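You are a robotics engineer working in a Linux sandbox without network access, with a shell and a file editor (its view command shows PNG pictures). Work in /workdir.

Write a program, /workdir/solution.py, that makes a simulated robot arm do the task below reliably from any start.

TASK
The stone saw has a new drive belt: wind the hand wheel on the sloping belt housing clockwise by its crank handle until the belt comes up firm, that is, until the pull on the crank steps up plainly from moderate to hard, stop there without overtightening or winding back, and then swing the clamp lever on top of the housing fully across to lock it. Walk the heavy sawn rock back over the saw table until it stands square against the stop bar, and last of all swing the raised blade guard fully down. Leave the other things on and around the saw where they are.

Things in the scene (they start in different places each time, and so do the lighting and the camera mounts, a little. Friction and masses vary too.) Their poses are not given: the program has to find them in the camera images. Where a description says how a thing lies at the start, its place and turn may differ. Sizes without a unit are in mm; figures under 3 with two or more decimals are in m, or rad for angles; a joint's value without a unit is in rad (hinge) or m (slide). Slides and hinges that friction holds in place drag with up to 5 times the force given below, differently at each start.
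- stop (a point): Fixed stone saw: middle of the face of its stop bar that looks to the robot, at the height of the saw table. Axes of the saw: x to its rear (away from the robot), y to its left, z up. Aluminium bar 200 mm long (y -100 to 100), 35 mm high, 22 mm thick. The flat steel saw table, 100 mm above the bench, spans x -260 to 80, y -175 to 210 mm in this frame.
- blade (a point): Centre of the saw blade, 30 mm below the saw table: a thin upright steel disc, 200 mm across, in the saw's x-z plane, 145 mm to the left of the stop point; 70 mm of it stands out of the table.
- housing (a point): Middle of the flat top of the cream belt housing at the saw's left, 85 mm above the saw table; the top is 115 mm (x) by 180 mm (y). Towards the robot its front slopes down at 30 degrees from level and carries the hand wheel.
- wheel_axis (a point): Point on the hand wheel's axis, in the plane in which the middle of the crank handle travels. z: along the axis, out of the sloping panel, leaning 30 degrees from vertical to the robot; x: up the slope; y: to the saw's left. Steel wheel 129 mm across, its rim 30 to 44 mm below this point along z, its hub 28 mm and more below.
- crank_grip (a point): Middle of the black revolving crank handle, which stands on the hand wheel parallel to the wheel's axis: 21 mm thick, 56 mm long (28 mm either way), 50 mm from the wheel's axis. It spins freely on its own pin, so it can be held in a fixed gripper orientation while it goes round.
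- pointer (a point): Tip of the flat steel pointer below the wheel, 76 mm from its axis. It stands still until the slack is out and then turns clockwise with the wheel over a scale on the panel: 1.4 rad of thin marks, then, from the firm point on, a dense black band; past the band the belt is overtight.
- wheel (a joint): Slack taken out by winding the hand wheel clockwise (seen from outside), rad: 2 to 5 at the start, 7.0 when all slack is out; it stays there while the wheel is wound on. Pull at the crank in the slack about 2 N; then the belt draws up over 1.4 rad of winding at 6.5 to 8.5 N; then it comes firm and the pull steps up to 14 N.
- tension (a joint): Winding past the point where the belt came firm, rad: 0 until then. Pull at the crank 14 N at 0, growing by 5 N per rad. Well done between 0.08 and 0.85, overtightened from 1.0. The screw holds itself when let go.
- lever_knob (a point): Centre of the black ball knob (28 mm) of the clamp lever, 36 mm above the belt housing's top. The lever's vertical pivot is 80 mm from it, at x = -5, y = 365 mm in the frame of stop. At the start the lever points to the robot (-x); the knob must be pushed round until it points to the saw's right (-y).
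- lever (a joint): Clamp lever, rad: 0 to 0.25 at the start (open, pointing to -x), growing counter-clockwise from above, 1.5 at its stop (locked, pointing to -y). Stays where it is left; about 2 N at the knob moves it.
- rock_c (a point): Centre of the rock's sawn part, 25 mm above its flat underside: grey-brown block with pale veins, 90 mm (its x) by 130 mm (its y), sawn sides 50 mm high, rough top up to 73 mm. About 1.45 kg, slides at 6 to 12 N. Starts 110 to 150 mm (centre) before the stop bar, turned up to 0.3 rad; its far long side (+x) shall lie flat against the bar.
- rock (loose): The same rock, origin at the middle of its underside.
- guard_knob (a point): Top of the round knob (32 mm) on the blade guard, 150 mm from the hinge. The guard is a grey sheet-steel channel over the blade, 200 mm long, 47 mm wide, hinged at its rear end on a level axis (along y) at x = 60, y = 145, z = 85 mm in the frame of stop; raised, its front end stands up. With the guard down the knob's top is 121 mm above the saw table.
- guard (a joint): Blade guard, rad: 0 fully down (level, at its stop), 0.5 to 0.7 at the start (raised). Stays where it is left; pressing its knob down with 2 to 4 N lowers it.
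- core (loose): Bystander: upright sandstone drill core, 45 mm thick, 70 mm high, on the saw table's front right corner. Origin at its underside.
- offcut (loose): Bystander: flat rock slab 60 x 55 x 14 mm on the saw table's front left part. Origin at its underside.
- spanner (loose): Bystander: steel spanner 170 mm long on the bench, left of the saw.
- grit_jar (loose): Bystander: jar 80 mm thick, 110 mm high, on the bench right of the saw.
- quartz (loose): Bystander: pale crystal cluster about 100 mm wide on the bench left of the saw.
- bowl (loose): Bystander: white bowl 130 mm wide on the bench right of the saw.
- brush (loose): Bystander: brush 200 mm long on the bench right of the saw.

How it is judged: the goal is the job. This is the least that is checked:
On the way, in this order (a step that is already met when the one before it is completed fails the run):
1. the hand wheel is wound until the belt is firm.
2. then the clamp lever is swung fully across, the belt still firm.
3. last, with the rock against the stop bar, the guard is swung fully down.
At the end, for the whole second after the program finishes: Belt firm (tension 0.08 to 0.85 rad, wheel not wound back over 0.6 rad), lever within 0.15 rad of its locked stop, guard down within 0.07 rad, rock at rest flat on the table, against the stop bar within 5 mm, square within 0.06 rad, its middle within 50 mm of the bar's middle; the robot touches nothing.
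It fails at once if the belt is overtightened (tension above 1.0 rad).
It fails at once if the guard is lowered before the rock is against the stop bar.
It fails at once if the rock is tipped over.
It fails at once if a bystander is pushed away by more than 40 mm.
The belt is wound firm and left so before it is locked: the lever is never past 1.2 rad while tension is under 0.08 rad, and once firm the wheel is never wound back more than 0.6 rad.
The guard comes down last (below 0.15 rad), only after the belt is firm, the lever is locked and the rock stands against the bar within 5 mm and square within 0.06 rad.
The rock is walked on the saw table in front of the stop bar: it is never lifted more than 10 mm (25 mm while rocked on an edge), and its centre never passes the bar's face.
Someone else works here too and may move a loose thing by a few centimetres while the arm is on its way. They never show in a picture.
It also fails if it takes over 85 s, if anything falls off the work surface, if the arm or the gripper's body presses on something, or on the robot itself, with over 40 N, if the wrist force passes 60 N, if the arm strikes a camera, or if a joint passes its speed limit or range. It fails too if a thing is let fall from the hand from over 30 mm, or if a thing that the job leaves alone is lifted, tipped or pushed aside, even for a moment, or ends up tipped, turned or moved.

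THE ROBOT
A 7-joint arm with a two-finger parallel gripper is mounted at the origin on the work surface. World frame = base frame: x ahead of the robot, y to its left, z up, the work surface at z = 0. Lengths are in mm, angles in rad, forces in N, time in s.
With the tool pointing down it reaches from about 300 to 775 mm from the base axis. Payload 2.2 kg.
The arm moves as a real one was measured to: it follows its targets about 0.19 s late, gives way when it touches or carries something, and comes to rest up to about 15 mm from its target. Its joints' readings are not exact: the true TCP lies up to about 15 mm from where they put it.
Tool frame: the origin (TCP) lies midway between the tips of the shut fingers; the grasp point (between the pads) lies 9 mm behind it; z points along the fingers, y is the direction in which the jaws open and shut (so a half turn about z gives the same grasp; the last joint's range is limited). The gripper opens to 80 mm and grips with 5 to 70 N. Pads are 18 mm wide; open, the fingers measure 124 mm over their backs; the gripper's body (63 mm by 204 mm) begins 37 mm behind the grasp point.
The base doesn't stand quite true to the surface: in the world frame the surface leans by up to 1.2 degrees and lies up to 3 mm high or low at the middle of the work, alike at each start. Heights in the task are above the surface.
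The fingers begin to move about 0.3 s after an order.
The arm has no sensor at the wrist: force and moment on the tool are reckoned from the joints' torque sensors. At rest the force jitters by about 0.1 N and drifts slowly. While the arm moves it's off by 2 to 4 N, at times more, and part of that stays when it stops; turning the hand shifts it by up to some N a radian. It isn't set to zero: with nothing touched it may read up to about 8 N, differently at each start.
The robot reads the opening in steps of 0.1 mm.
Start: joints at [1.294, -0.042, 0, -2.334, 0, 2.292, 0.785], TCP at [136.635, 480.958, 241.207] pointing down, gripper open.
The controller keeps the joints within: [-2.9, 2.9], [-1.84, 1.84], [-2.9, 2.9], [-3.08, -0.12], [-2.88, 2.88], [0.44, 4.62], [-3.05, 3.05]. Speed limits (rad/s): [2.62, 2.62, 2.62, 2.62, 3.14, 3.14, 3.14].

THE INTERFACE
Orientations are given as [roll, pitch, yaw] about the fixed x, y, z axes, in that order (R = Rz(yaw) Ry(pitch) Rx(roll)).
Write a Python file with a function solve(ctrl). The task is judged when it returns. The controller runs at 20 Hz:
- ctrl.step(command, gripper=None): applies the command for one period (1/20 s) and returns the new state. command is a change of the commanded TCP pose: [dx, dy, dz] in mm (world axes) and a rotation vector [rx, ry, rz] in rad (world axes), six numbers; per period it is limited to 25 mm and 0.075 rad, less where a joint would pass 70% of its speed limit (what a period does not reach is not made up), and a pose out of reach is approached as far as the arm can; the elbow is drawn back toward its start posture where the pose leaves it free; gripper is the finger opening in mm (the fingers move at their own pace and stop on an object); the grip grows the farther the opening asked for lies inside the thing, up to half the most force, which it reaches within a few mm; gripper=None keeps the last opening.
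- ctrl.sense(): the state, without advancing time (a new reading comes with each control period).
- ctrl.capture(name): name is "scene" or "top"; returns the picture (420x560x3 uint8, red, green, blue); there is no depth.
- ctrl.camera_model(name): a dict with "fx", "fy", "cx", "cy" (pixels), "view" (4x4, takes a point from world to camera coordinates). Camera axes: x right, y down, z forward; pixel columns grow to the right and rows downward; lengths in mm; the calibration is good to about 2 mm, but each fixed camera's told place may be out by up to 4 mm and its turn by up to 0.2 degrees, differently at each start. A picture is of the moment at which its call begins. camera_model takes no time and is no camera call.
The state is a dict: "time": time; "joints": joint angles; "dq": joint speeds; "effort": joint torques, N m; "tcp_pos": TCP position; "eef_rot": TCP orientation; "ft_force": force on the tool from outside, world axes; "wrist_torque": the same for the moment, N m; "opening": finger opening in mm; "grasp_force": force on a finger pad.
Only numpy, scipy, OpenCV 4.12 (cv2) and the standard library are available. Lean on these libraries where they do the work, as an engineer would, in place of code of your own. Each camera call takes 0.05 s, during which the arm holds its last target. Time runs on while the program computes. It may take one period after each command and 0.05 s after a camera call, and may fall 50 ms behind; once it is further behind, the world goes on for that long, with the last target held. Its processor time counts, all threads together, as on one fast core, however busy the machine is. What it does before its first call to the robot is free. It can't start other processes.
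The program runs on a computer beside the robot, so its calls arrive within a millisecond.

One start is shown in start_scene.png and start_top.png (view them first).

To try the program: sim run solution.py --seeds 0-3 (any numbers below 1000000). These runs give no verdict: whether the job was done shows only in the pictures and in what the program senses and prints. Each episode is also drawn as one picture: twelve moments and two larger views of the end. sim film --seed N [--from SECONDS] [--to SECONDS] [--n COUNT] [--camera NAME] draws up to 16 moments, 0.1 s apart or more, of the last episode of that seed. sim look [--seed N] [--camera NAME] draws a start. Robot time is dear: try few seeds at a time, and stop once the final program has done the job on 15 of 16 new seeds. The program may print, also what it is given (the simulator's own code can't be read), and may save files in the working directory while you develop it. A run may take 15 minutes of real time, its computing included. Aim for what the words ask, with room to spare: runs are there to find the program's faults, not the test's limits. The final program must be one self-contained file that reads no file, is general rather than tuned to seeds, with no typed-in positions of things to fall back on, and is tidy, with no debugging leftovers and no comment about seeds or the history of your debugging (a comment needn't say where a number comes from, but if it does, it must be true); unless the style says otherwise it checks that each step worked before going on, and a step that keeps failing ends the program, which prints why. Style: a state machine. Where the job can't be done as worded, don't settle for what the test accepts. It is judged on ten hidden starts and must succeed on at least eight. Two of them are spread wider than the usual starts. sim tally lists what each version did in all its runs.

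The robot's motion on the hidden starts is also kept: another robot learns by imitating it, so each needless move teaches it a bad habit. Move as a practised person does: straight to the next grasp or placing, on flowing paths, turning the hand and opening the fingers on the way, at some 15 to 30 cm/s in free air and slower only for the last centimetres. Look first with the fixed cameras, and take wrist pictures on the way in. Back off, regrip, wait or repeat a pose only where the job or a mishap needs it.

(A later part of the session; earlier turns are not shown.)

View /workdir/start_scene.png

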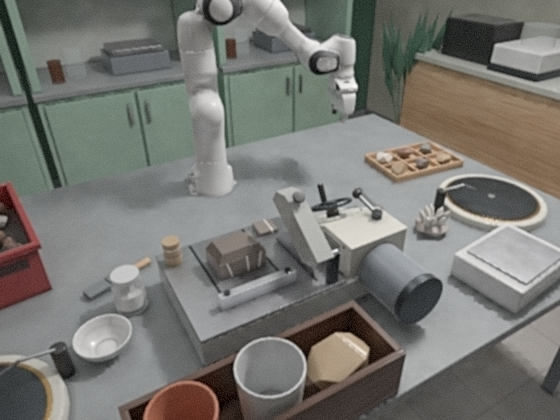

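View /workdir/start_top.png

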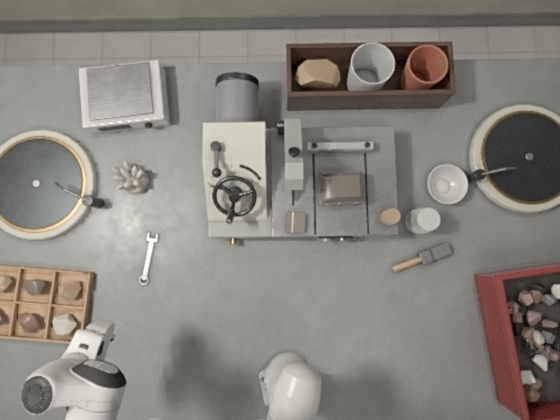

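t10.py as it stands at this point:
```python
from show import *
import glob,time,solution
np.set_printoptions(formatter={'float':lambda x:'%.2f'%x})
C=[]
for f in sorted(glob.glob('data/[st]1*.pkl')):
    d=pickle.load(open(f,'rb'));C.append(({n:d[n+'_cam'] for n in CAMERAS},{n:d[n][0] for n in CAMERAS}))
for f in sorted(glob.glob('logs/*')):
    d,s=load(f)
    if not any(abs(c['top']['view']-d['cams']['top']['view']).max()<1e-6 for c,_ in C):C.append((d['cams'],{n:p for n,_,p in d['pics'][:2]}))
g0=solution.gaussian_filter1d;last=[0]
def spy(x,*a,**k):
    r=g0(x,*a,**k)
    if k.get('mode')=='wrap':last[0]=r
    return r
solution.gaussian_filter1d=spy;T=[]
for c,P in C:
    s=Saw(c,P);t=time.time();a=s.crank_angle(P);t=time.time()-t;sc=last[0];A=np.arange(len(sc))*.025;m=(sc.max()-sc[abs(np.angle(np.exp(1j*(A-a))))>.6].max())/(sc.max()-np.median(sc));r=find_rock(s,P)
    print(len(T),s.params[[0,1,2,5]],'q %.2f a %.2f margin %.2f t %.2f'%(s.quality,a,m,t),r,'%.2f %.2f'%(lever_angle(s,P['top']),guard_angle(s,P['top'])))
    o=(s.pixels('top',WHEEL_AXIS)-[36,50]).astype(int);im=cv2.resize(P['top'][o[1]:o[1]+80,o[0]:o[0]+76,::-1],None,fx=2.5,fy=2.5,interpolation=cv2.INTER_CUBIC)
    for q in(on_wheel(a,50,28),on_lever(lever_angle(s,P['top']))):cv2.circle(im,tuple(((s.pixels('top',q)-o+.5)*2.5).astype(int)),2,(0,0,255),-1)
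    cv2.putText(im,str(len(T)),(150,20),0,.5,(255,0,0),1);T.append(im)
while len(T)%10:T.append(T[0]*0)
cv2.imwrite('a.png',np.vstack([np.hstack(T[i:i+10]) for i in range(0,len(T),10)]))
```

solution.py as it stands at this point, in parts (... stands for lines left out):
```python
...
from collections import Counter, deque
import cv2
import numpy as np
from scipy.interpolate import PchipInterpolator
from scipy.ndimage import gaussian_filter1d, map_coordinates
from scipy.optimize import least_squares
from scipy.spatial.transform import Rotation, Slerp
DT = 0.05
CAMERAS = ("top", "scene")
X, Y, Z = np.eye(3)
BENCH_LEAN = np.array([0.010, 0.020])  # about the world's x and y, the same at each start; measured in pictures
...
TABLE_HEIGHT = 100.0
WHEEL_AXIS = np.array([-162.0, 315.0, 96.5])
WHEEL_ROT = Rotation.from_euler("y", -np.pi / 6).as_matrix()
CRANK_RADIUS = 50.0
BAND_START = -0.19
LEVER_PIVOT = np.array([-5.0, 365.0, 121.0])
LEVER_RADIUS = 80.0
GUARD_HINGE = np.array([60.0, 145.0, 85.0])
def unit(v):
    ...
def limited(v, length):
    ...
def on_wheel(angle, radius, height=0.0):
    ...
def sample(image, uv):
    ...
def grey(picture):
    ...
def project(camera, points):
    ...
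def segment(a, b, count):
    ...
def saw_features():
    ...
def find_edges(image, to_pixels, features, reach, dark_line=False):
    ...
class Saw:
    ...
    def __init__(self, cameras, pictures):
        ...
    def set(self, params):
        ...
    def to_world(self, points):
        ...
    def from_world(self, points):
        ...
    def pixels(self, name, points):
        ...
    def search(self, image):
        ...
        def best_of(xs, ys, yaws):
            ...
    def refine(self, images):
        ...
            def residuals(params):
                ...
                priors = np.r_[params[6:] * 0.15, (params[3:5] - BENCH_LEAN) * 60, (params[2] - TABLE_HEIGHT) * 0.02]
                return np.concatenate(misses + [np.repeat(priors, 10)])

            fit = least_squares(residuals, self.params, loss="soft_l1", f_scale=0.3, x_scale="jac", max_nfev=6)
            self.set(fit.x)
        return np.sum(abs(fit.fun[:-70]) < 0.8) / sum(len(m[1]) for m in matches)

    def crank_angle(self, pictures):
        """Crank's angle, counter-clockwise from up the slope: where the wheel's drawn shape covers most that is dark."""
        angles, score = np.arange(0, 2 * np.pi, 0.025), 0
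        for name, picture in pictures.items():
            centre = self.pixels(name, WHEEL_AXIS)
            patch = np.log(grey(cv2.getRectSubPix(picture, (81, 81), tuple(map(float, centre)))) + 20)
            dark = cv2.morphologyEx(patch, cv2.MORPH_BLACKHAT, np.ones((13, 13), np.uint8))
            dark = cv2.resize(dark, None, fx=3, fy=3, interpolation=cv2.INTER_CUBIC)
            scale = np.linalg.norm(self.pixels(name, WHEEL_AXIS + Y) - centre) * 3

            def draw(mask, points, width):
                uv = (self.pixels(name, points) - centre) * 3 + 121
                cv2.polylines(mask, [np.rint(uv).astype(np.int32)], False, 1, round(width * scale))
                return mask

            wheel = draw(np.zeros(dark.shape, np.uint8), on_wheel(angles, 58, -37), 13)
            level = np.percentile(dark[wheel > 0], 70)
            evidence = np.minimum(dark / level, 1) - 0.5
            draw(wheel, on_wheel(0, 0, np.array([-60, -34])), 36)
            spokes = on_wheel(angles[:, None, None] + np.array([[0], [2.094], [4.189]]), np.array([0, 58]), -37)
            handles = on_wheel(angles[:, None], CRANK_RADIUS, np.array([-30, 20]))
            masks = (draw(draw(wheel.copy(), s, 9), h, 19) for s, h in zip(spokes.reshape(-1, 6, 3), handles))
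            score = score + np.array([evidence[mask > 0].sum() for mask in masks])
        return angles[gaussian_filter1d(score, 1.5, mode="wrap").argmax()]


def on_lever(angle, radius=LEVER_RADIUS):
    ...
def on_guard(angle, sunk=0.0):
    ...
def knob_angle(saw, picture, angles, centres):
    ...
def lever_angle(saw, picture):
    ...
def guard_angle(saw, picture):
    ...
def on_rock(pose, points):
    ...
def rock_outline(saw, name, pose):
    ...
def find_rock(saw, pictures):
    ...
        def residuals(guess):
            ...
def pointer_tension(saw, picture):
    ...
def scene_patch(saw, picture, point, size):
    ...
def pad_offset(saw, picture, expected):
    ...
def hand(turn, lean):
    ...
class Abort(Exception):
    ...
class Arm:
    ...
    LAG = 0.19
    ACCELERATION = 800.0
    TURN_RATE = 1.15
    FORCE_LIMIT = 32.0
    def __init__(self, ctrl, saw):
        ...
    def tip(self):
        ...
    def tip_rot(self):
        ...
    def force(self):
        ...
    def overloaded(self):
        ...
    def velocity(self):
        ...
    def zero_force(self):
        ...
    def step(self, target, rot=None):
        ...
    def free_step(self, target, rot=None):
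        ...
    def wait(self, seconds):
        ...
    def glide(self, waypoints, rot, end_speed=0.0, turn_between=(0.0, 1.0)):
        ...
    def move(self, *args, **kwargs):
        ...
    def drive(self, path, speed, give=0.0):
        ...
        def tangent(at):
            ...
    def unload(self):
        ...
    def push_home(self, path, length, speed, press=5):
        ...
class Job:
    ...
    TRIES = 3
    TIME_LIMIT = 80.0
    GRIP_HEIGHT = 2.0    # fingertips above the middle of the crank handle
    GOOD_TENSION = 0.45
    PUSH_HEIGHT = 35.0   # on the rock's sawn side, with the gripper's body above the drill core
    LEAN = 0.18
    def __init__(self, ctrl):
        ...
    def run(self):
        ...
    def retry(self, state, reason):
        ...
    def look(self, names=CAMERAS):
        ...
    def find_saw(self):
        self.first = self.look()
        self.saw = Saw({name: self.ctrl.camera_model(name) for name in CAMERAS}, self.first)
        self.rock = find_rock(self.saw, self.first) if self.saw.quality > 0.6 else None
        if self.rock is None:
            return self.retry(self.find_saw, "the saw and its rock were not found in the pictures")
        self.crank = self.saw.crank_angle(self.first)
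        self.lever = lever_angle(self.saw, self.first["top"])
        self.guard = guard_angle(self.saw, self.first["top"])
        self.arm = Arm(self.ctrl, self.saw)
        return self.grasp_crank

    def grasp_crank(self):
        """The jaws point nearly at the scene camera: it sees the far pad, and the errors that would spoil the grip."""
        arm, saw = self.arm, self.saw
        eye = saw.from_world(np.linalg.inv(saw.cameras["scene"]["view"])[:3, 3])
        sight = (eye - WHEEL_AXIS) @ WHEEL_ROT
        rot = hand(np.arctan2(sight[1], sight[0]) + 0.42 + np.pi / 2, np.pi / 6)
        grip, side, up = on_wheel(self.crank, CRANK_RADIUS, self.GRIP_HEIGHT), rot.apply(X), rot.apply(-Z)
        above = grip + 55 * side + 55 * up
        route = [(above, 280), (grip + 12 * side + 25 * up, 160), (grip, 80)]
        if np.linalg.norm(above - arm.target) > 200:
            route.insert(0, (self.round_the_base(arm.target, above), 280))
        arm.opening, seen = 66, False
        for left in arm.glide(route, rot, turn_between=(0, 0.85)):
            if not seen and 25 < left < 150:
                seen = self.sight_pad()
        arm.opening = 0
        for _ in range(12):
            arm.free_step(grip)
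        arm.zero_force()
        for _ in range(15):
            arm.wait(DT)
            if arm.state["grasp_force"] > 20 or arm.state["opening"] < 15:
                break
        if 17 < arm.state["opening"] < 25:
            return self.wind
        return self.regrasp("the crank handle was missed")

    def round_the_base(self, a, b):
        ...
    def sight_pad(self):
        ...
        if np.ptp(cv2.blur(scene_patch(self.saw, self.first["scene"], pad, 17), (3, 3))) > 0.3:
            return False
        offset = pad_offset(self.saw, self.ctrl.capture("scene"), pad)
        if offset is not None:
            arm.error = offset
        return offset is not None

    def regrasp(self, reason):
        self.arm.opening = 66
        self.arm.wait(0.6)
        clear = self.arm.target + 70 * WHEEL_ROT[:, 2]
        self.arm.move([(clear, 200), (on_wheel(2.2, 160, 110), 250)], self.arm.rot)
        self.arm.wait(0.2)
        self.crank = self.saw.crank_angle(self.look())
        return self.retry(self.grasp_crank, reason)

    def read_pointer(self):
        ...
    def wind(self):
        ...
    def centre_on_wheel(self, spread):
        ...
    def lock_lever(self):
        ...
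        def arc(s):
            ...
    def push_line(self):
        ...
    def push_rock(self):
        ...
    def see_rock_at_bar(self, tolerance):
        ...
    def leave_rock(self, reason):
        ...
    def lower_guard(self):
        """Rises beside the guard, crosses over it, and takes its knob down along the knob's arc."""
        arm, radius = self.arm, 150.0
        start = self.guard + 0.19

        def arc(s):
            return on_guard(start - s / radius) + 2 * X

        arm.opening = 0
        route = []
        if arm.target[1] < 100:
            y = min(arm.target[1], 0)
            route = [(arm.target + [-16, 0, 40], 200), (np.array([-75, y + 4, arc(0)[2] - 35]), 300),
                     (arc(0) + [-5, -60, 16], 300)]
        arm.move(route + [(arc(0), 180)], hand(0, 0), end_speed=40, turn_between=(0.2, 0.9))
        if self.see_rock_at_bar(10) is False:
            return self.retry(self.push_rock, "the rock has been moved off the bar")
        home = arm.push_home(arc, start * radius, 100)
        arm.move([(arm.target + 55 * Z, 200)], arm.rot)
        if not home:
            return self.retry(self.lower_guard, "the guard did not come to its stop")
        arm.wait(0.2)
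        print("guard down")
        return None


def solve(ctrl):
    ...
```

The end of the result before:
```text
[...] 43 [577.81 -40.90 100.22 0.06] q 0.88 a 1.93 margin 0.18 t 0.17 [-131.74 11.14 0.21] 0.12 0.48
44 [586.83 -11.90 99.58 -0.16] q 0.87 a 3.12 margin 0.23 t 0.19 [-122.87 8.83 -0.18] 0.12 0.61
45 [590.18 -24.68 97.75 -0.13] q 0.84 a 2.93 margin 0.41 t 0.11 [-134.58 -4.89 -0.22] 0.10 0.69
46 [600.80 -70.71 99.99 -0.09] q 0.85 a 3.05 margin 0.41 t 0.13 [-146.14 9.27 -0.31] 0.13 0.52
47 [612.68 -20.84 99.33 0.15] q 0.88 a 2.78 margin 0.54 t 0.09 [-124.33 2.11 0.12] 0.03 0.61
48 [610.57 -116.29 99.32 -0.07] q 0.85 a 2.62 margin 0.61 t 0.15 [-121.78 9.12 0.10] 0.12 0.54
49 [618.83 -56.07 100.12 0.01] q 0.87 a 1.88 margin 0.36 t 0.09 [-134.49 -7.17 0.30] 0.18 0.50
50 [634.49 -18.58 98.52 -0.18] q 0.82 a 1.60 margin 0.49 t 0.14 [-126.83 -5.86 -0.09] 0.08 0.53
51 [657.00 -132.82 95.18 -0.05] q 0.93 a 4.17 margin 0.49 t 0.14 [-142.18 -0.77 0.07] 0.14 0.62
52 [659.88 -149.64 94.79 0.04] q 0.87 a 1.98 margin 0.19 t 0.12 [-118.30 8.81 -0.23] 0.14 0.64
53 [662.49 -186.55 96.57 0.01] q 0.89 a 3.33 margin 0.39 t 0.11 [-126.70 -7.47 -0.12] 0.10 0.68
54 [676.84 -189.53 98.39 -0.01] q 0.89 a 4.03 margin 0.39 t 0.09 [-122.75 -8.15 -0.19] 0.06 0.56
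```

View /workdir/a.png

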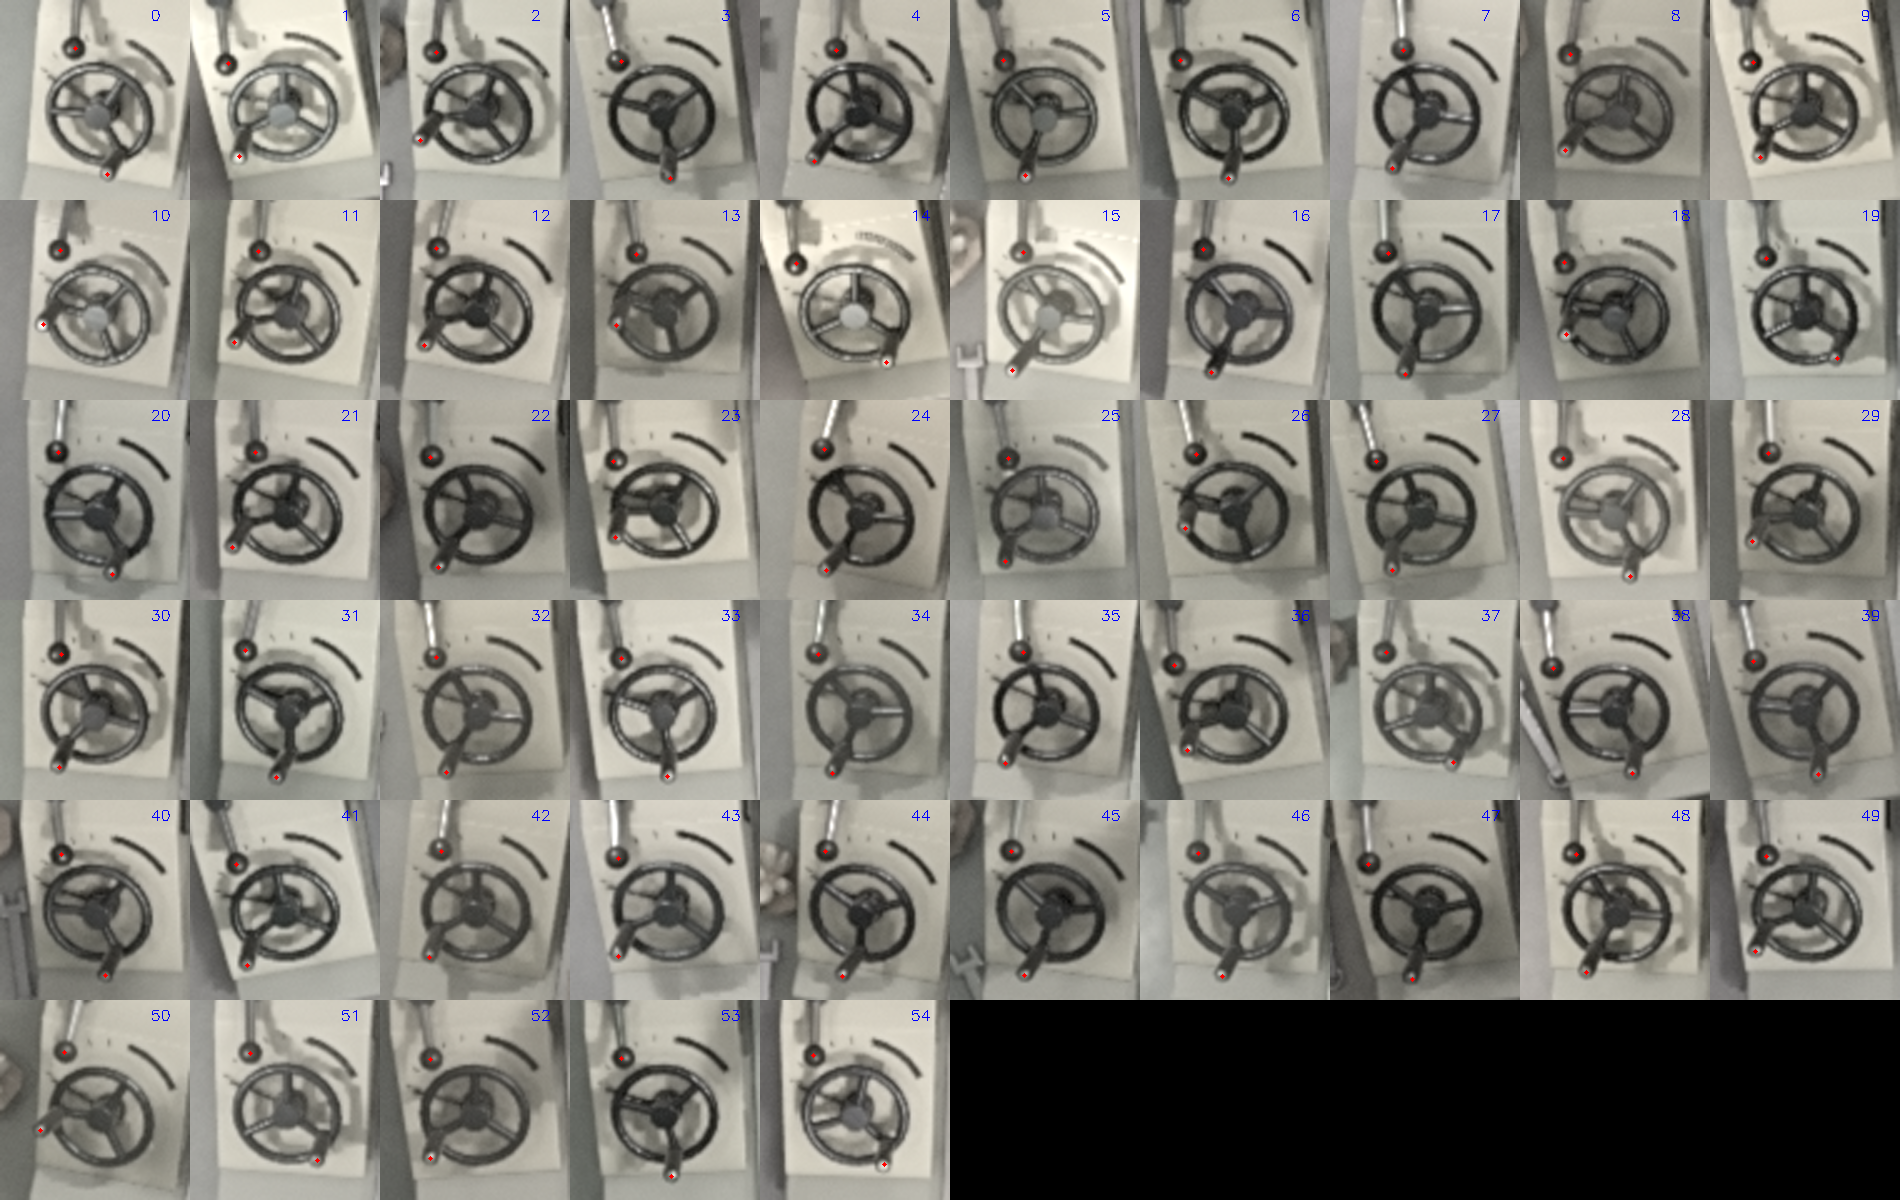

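```bash
cd /workdir; cat > t11.py <<'E'
exec(open('t10.py').read().split('for c,P in C:\n    s=Saw')[0])
import inspect,textwrap
src=textwrap.dedent(inspect.getsource(Saw.crank_angle));S=[Saw(c,P) for c,P in C];A0=[s.crank_angle(P) for s,(c,P) in zip(S,C)]
for th,pc,k,w in[(.5,70,13,19),(.35,70,13,19),(.25,70,13,19),(.35,50,13,19),(.25,50,13,19),(.35,70,17,19),(.3,70,11,19),(.3,70,13,16),(.2,70,13,17)]:
    exec(src.replace('- 0.5','- %f'%th).replace(', 70)',', %d)'%pc).replace('(13, 13)','(%d, %d)'%(k,k)).replace('h, 19','h, %d'%w),solution.__dict__);M=[];E=[]
    for s,(c,P),a0 in zip(S,C,A0):
        a=solution.crank_angle(s,P);sc=last[0];A=np.arange(len(sc))*.025;far=abs(np.angle(np.exp(1j*(A-a0))))>.6;M.append((sc[~far].max()-sc[far].max())/(sc.max()-np.median(sc)));E.append(abs(a-a0))
    print(th,pc,k,w,np.sort(M)[:8],'%.2f'%max(E))
E
OMP_NUM_THREADS=1 python3 t11.py
```

```text
0.5 70 13 19 [0.06 0.10 0.12 0.14 0.16 0.17 0.18 0.19] 0.00
0.35 70 13 19 [0.07 0.11 0.14 0.15 0.15 0.20 0.21 0.21] 0.03
0.25 70 13 19 [0.08 0.11 0.14 0.16 0.16 0.21 0.22 0.22] 0.03
0.35 50 13 19 [0.07 0.10 0.14 0.15 0.17 0.21 0.22 0.24] 0.03
0.25 50 13 19 [0.08 0.10 0.14 0.15 0.18 0.22 0.23 0.23] 0.03
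0.35 70 17 19 [0.08 0.09 0.12 0.13 0.13 0.17 0.18 0.19] 0.03
0.3 70 11 19 [0.08 0.12 0.15 0.17 0.17 0.21 0.22 0.23] 0.03
0.3 70 13 16 [0.09 0.12 0.15 0.16 0.17 0.21 0.22 0.22] 0.03
0.2 70 13 17 [0.09 0.12 0.16 0.17 0.17 0.22 0.23 0.23] 0.03
```

```bash
cd /workdir; python3 - <<'E'
s=open('solution.py').read()
def rep(a,b,n=1):
    global s
    assert s.count(a)==n,a
    s=s.replace(a,b)
rep("level, 1) - 0.5","level, 1) - 0.3");rep("h, 19)","h, 17)")
rep('''    def crank_angle(self, pictures):
        """Crank's angle, counter-clockwise from up the slope: where the wheel's drawn shape covers most that is dark."""
''','''    def crank_angle(self, pictures, missed=None):
        """Crank's angle, counter-clockwise from up the slope: where the wheel's drawn shape covers most that is dark.

        An angle at which a grasp has just found nothing loses against a close runner-up.
        """
''')
rep('''        return angles[gaussian_filter1d(score''','''        if missed is not None:
            score = score - 0.15 * (score.max() - np.median(score)) * (np.cos(angles - missed) > 0.8)
        return angles[gaussian_filter1d(score''')
rep('self.regrasp("the crank handle was missed")','self.regrasp("the crank handle was missed", missed=self.crank)')
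rep("def regrasp(self, reason):\n","def regrasp(self, reason, missed=None):\n        \"\"\"Lets go, moves out of the cameras' way and looks for the crank again.\"\"\"\n")
rep("self.saw.crank_angle(self.look())","self.saw.crank_angle(self.look(), missed)")
rep('''        return seen''','''''',0)
rep("        if self.rock is None:\n            return self.retry(self.find_saw","        if self.rock is None:\n            return self.retry(self.find_saw")
rep('''        if self.see_rock_at_bar(10) is False:''','''        if self.see_rock_at_bar(12) is False:''')
open('solution.py','w').write(s)
E
awk 'length>120' solution.py; python3 -m pyflakes solution.py 2>&1 | head; OMP_NUM_THREADS=1 python3 t10.py | awk '{print $9}' | tr '\n' ' '; echo; sim run solution.py --seeds 200-207
```

```text
3.73 1.85 1.75 3.20 2.40 2.65 3.00 2.62 1.93 1.93 1.45 1.93 1.95 1.30 3.90 2.68 2.83 2.75 1.38 4.17 3.75 1.88 2.35 1.43 2.78 2.10 1.28 2.25 3.53 1.73 2.48 3.18 2.53 3.18 2.80 2.40 1.68 4.15 3.40 3.35 3.53 2.05 2.20 1.93 3.12 2.93 3.05 2.78 2.62 1.88 1.62 4.17 1.98 3.33 4.00 
seed 200: ran (21.4 s, 0.2 s of it while the program computed)
  peaks (forces smoothed over 0.04 s; joint_speed as a share of its limit): {'wrist_N': 25.21, 'joint_speed': 0.49}
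  printed:
    belt firm, pointer at 0.44 rad
    lever locked
    rock against the bar
    guard down
seed 201: ran (20.77 s, 0.17 s of it while the program computed)
  peaks (forces smoothed over 0.04 s; joint_speed as a share of its limit): {'wrist_N': 18.18, 'joint_speed': 0.46}
  printed:
    belt firm, pointer at 0.49 rad
    lever locked
    rock against the bar
    guard down
seed 202: ran (20.99 s, 0.24 s of it while the program computed)
  peaks (forces smoothed over 0.04 s; joint_speed as a share of its limit): {'wrist_N': 25.62, 'joint_speed': 0.46}
  printed:
    belt firm, pointer at 0.53 rad
    lever locked
    rock against the bar
    guard down
seed 203: ran (19.88 s, 0.28 s of it while the program computed)
  peaks (forces smoothed over 0.04 s; joint_speed as a share of its limit): {'wrist_N': 19.22, 'joint_speed': 0.41}
  printed:
    belt firm, pointer at 0.45 rad
    lever locked
    rock against the bar
    guard down
seed 204: ran (21.02 s, 0.23 s of it while the program computed)
  peaks (forces smoothed over 0.04 s; joint_speed as a share of its limit): {'wrist_N': 21.94, 'joint_speed': 0.45}
  printed:
    belt firm, pointer at 0.46 rad
    lever locked
    rock against the bar
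    guard down
seed 205: ran (21.13 s, 0.23 s of it while the program computed)
  peaks (forces smoothed over 0.04 s; joint_speed as a share of its limit): {'wrist_N': 29.1, 'joint_speed': 0.41}
  printed:
    belt firm, pointer at 0.47 rad
    lever locked
    rock against the bar
    guard down
seed 206: ran (20.36 s, 0.21 s of it while the program computed)
  peaks (forces smoothed over 0.04 s; joint_speed as a share of its limit): {'wrist_N': 18.66, 'joint_speed': 0.42}
  printed:
    belt firm, pointer at 0.43 rad
    lever locked
    rock against the bar
    guard down
seed 207: ran (20.07 s, 0.23 s of it while the program computed)
  peaks (forces smoothed over 0.04 s; joint_speed as a share of its limit): {'wrist_N': 19.6, 'joint_speed': 0.47}
  printed:
    belt firm, pointer at 0.49 rad
    lever locked
    rock against the bar
    guard down
seed 200 drawn, picture: /workdir/pics/film_87_200.png
seed 201 drawn, picture: /workdir/pics/film_87_201.png
seed 202 drawn, picture: /workdir/pics/film_87_202.png
seed 203 drawn, picture: /workdir/pics/film_87_203.png
seed 204 drawn, picture: /workdir/pics/film_87_204.png
seed 205 drawn, picture: /workdir/pics/film_87_205.png
seed 206 drawn, picture: /workdir/pics/film_87_206.png
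seed 207 drawn, picture: /workdir/pics/film_87_207.png
8 run
```

```bash
cd /workdir; sim run solution.py --seeds 208-215 | grep -v drawn; python3 - <<'E'
import cv2,glob,numpy as np
for k,r in(('a',range(200,208)),('b',range(208,216))):
    T=[]
    for s in r:
        im=cv2.imread(glob.glob('pics/film_*_%d.png'%s)[0]);t=np.hstack([im[770:980,170:450],im[850:1060,760:1080]]);t=cv2.resize(t,None,fx=1.6,fy=1.6,interpolation=cv2.INTER_CUBIC);cv2.putText(t,str(s),(5,20),0,.7,(0,0,255),2);T.append(t)
    cv2.imwrite(k+'.png',np.vstack([np.hstack(T[i:i+2]) for i in range(0,8,2)]))
E
sim tally | tail -4
```

View /workdir/a.png

View /workdir/b.png

```text
seed 208: ran (19.9 s, 0.2 s of it while the program computed)
  peaks (forces smoothed over 0.04 s; joint_speed as a share of its limit): {'wrist_N': 26.89, 'joint_speed': 0.42}
  printed:
    belt firm, pointer at 0.44 rad
    lever locked
    rock against the bar
    guard down
seed 209: ran (20.9 s, 0.2 s of it while the program computed)
  peaks (forces smoothed over 0.04 s; joint_speed as a share of its limit): {'wrist_N': 19.89, 'joint_speed': 0.39}
  printed:
    belt firm, pointer at 0.46 rad
    lever locked
    rock against the bar
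    guard down
seed 210: ran (21.36 s, 0.16 s of it while the program computed)
  peaks (forces smoothed over 0.04 s; joint_speed as a share of its limit): {'wrist_N': 26.03, 'joint_speed': 0.48}
  printed:
    belt firm, pointer at 0.48 rad
    lever locked
    rock against the bar
    guard down
seed 211: ran (19.71 s, 0.21 s of it while the program computed)
  peaks (forces smoothed over 0.04 s; joint_speed as a share of its limit): {'wrist_N': 18.1, 'joint_speed': 0.42}
  printed:
    belt firm, pointer at 0.45 rad
    lever locked
    rock against the bar
    guard down
seed 212: ran (20.17 s, 0.17 s of it while the program computed)
  peaks (forces smoothed over 0.04 s; joint_speed as a share of its limit): {'wrist_N': 21.67, 'joint_speed': 0.45}
  printed:
    belt firm, pointer at 0.49 rad
    lever locked
    rock against the bar
    guard down
seed 213: ran (19.74 s, 0.19 s of it while the program computed)
  peaks (forces smoothed over 0.04 s; joint_speed as a share of its limit): {'wrist_N': 21.22, 'joint_speed': 0.47}
  printed:
    belt firm, pointer at 0.44 rad
    lever locked
    rock against the bar
    guard down
seed 214: ran (20.23 s, 0.23 s of it while the program computed)
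  peaks (forces smoothed over 0.04 s; joint_speed as a share of its limit): {'wrist_N': 25.35, 'joint_speed': 0.49}
  printed:
    belt firm, pointer at 0.47 rad
    lever locked
    rock against the bar
    guard down
seed 215: ran (20.56 s, 0.16 s of it while the program computed)
  peaks (forces smoothed over 0.04 s; joint_speed as a share of its limit): {'wrist_N': 27.68, 'joint_speed': 0.43}
  printed:
    belt firm, pointer at 0.45 rad
    lever locked
    rock against the bar
    guard down
8 run
version 9, devf.py: 3 runs, on seeds 2-4; peak wrist force 33 N, highest fall 0 mm, largest shift of a thing to be left alone 0 mm
version 10, dev.py: 3 runs, on seeds 30-32; peak wrist force 28 N, highest fall 0 mm, largest shift of a thing to be left alone 0 mm
version 11, grab.py: 30 runs, on seeds 100-129; peak wrist force 0 N, highest fall 0 mm, largest shift of a thing to be left alone 0 mm
version 12, solution.py as it stands: 16 runs, on seeds 200-215; peak wrist force 29 N, highest fall 0 mm, largest shift of a thing to be left alone 0 mm
```

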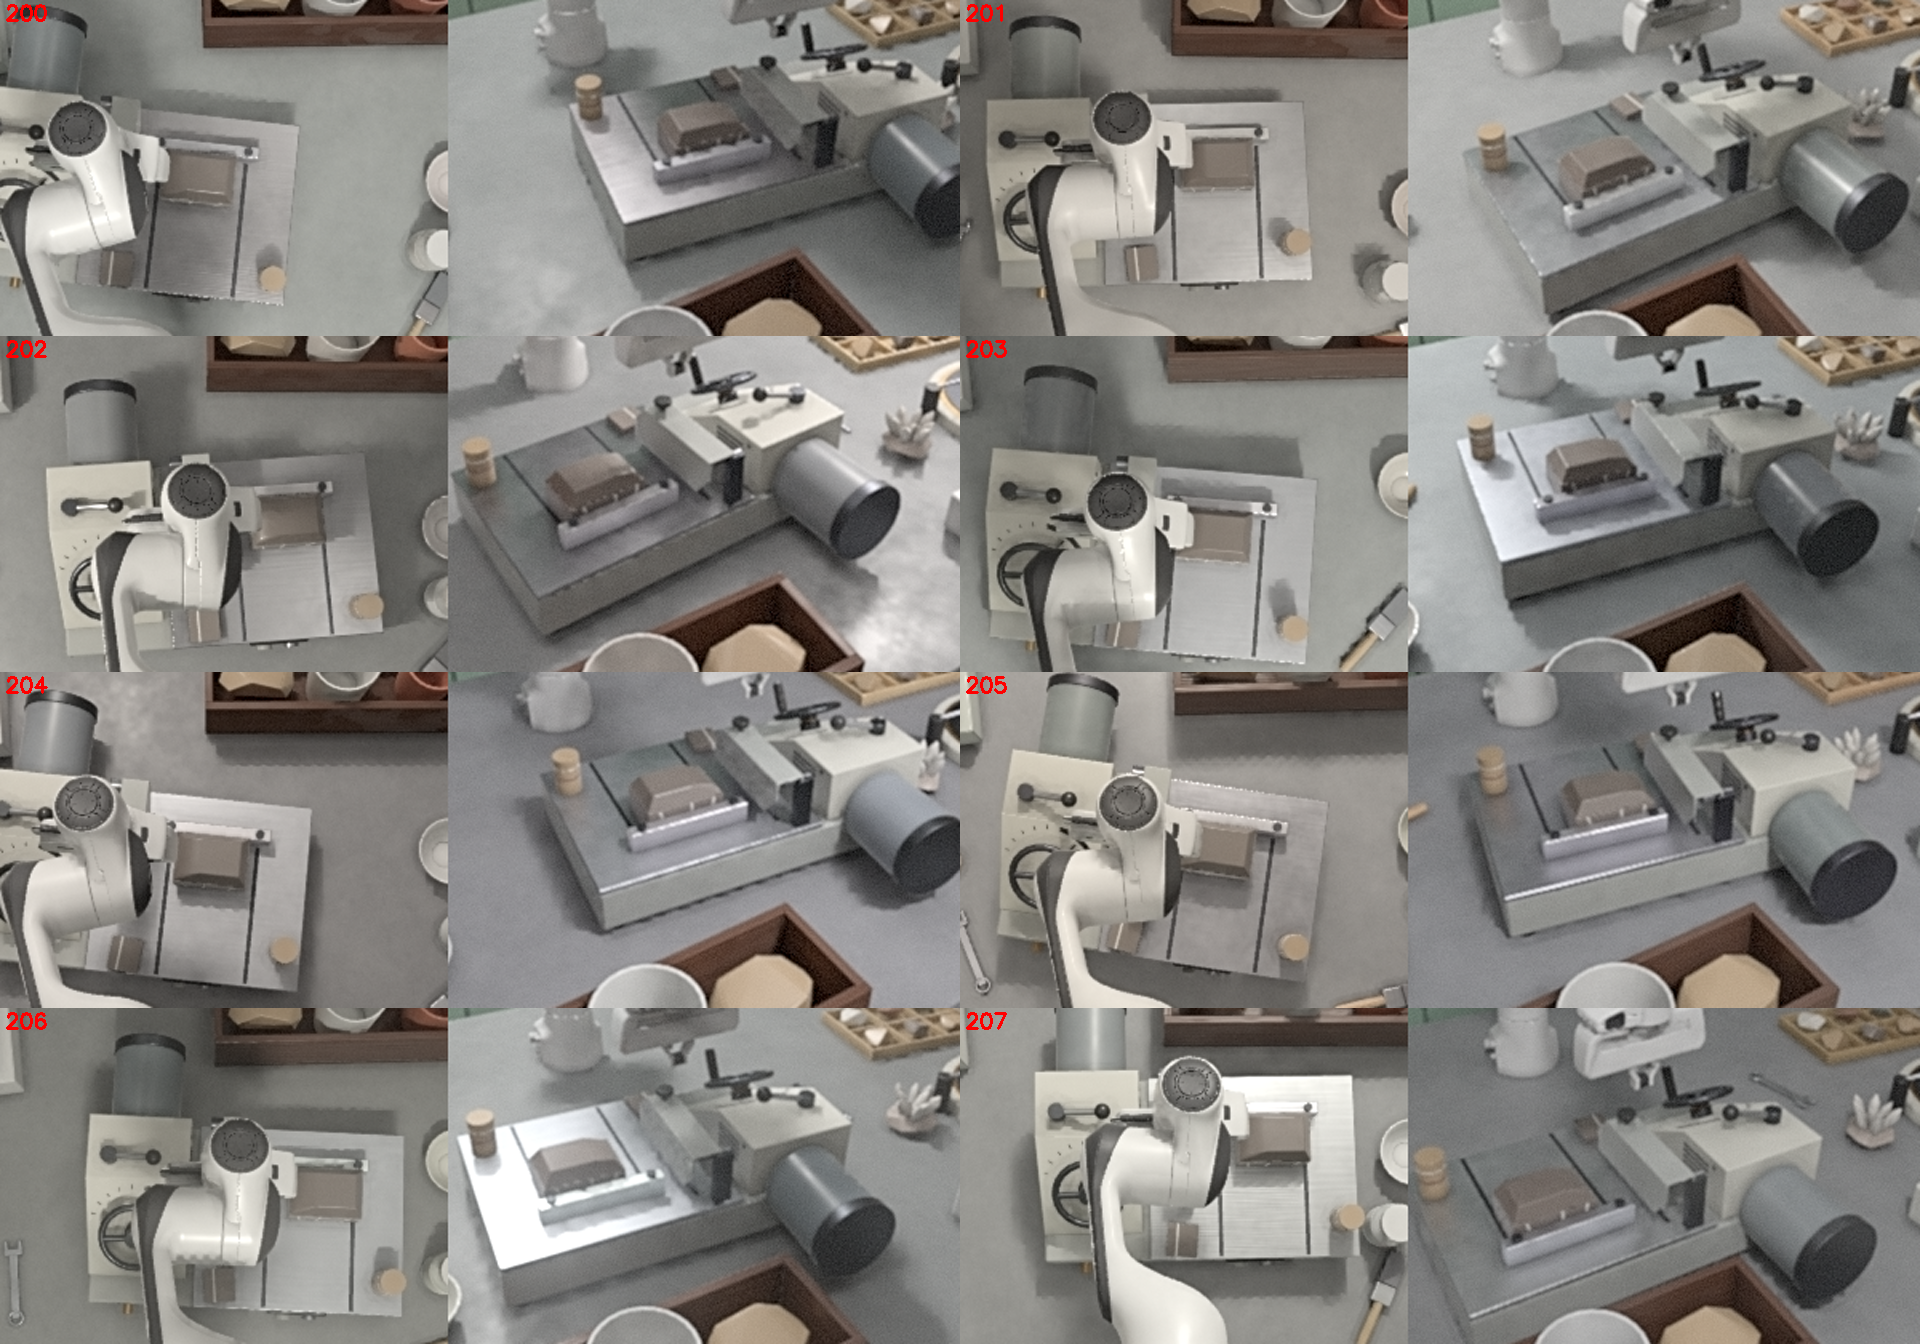

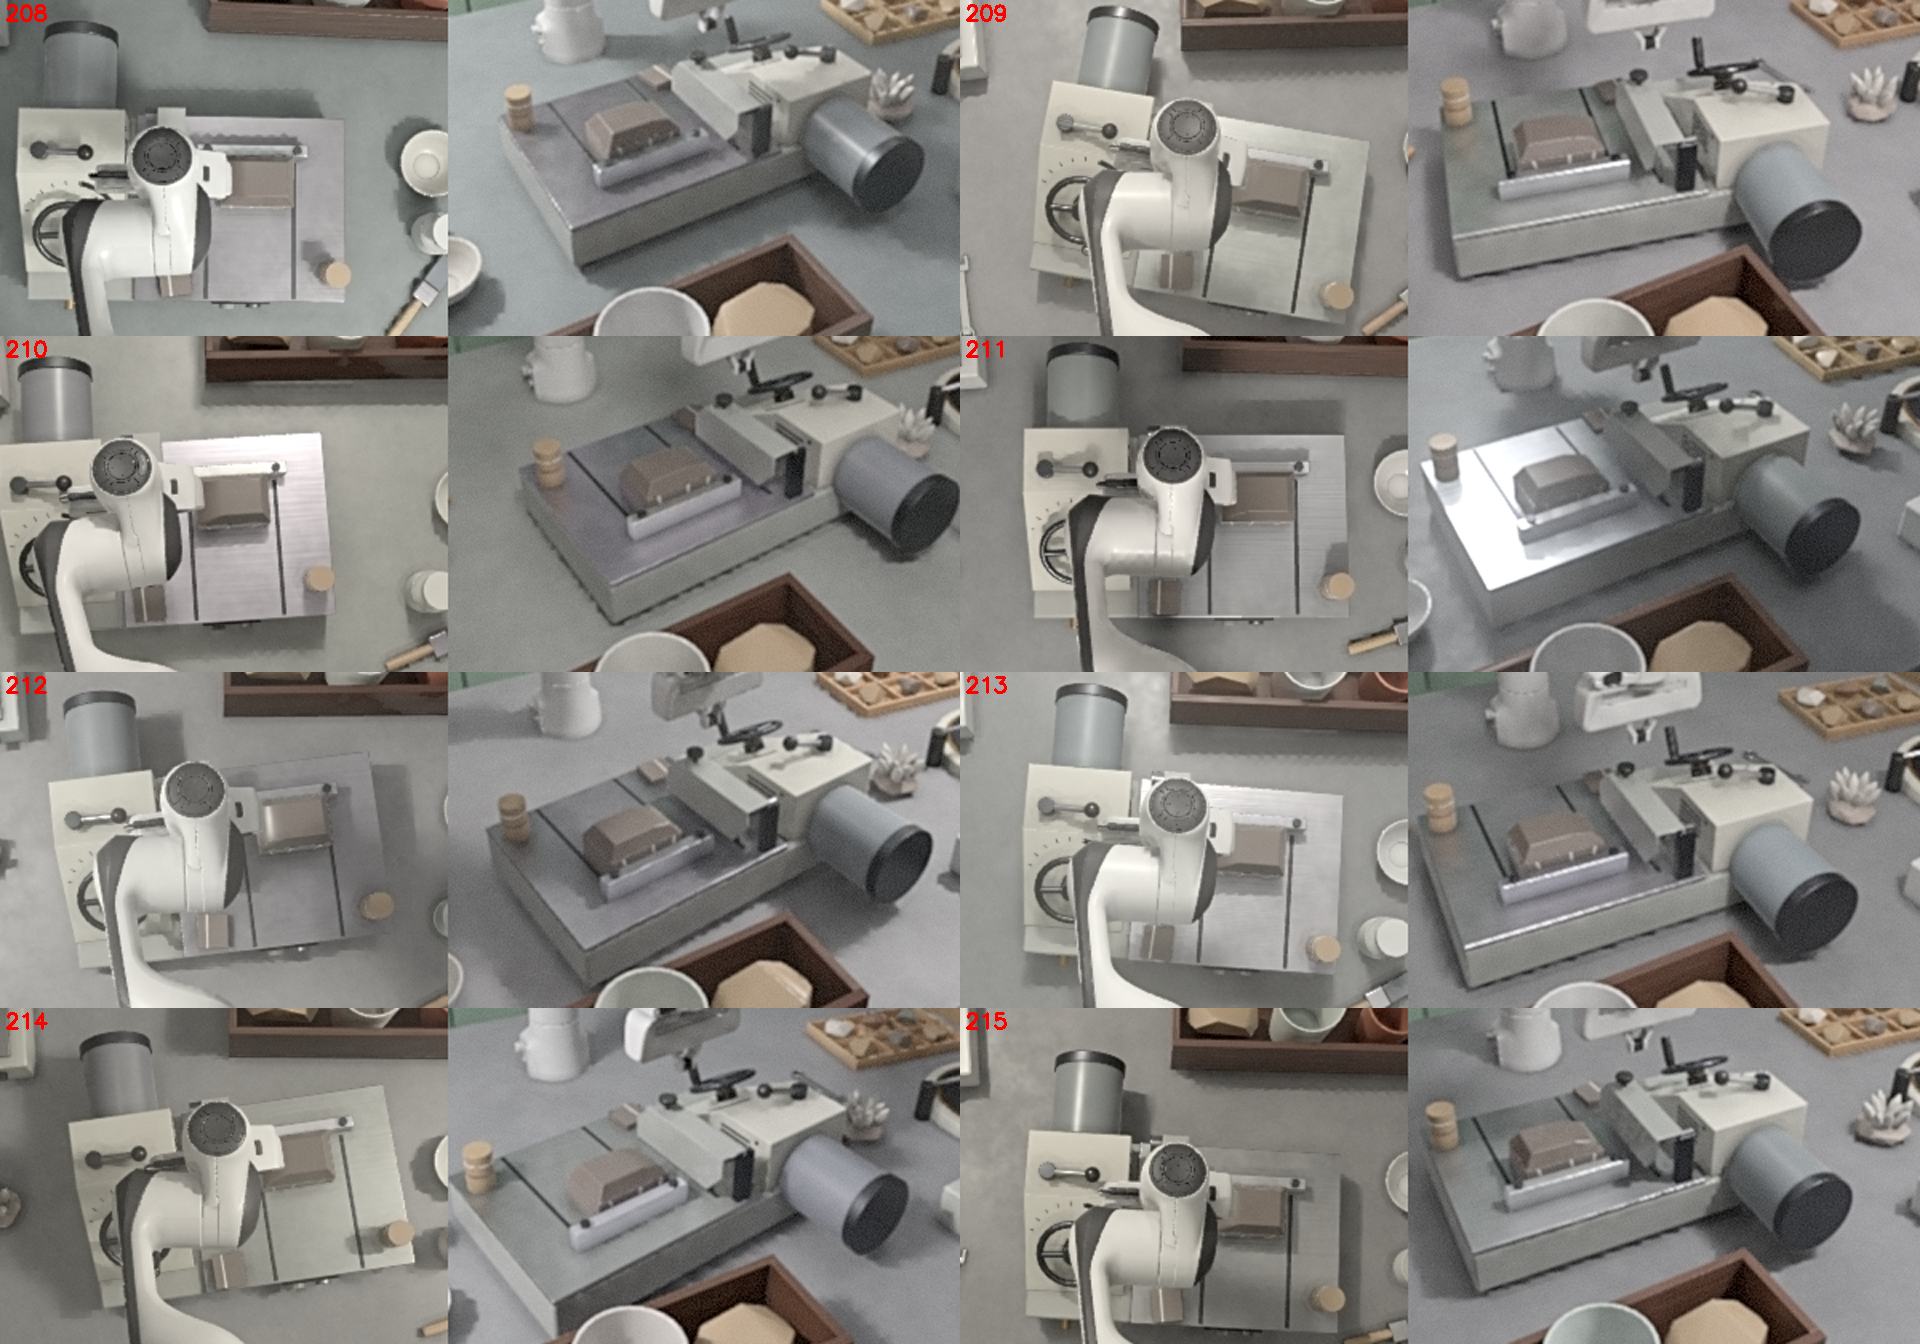

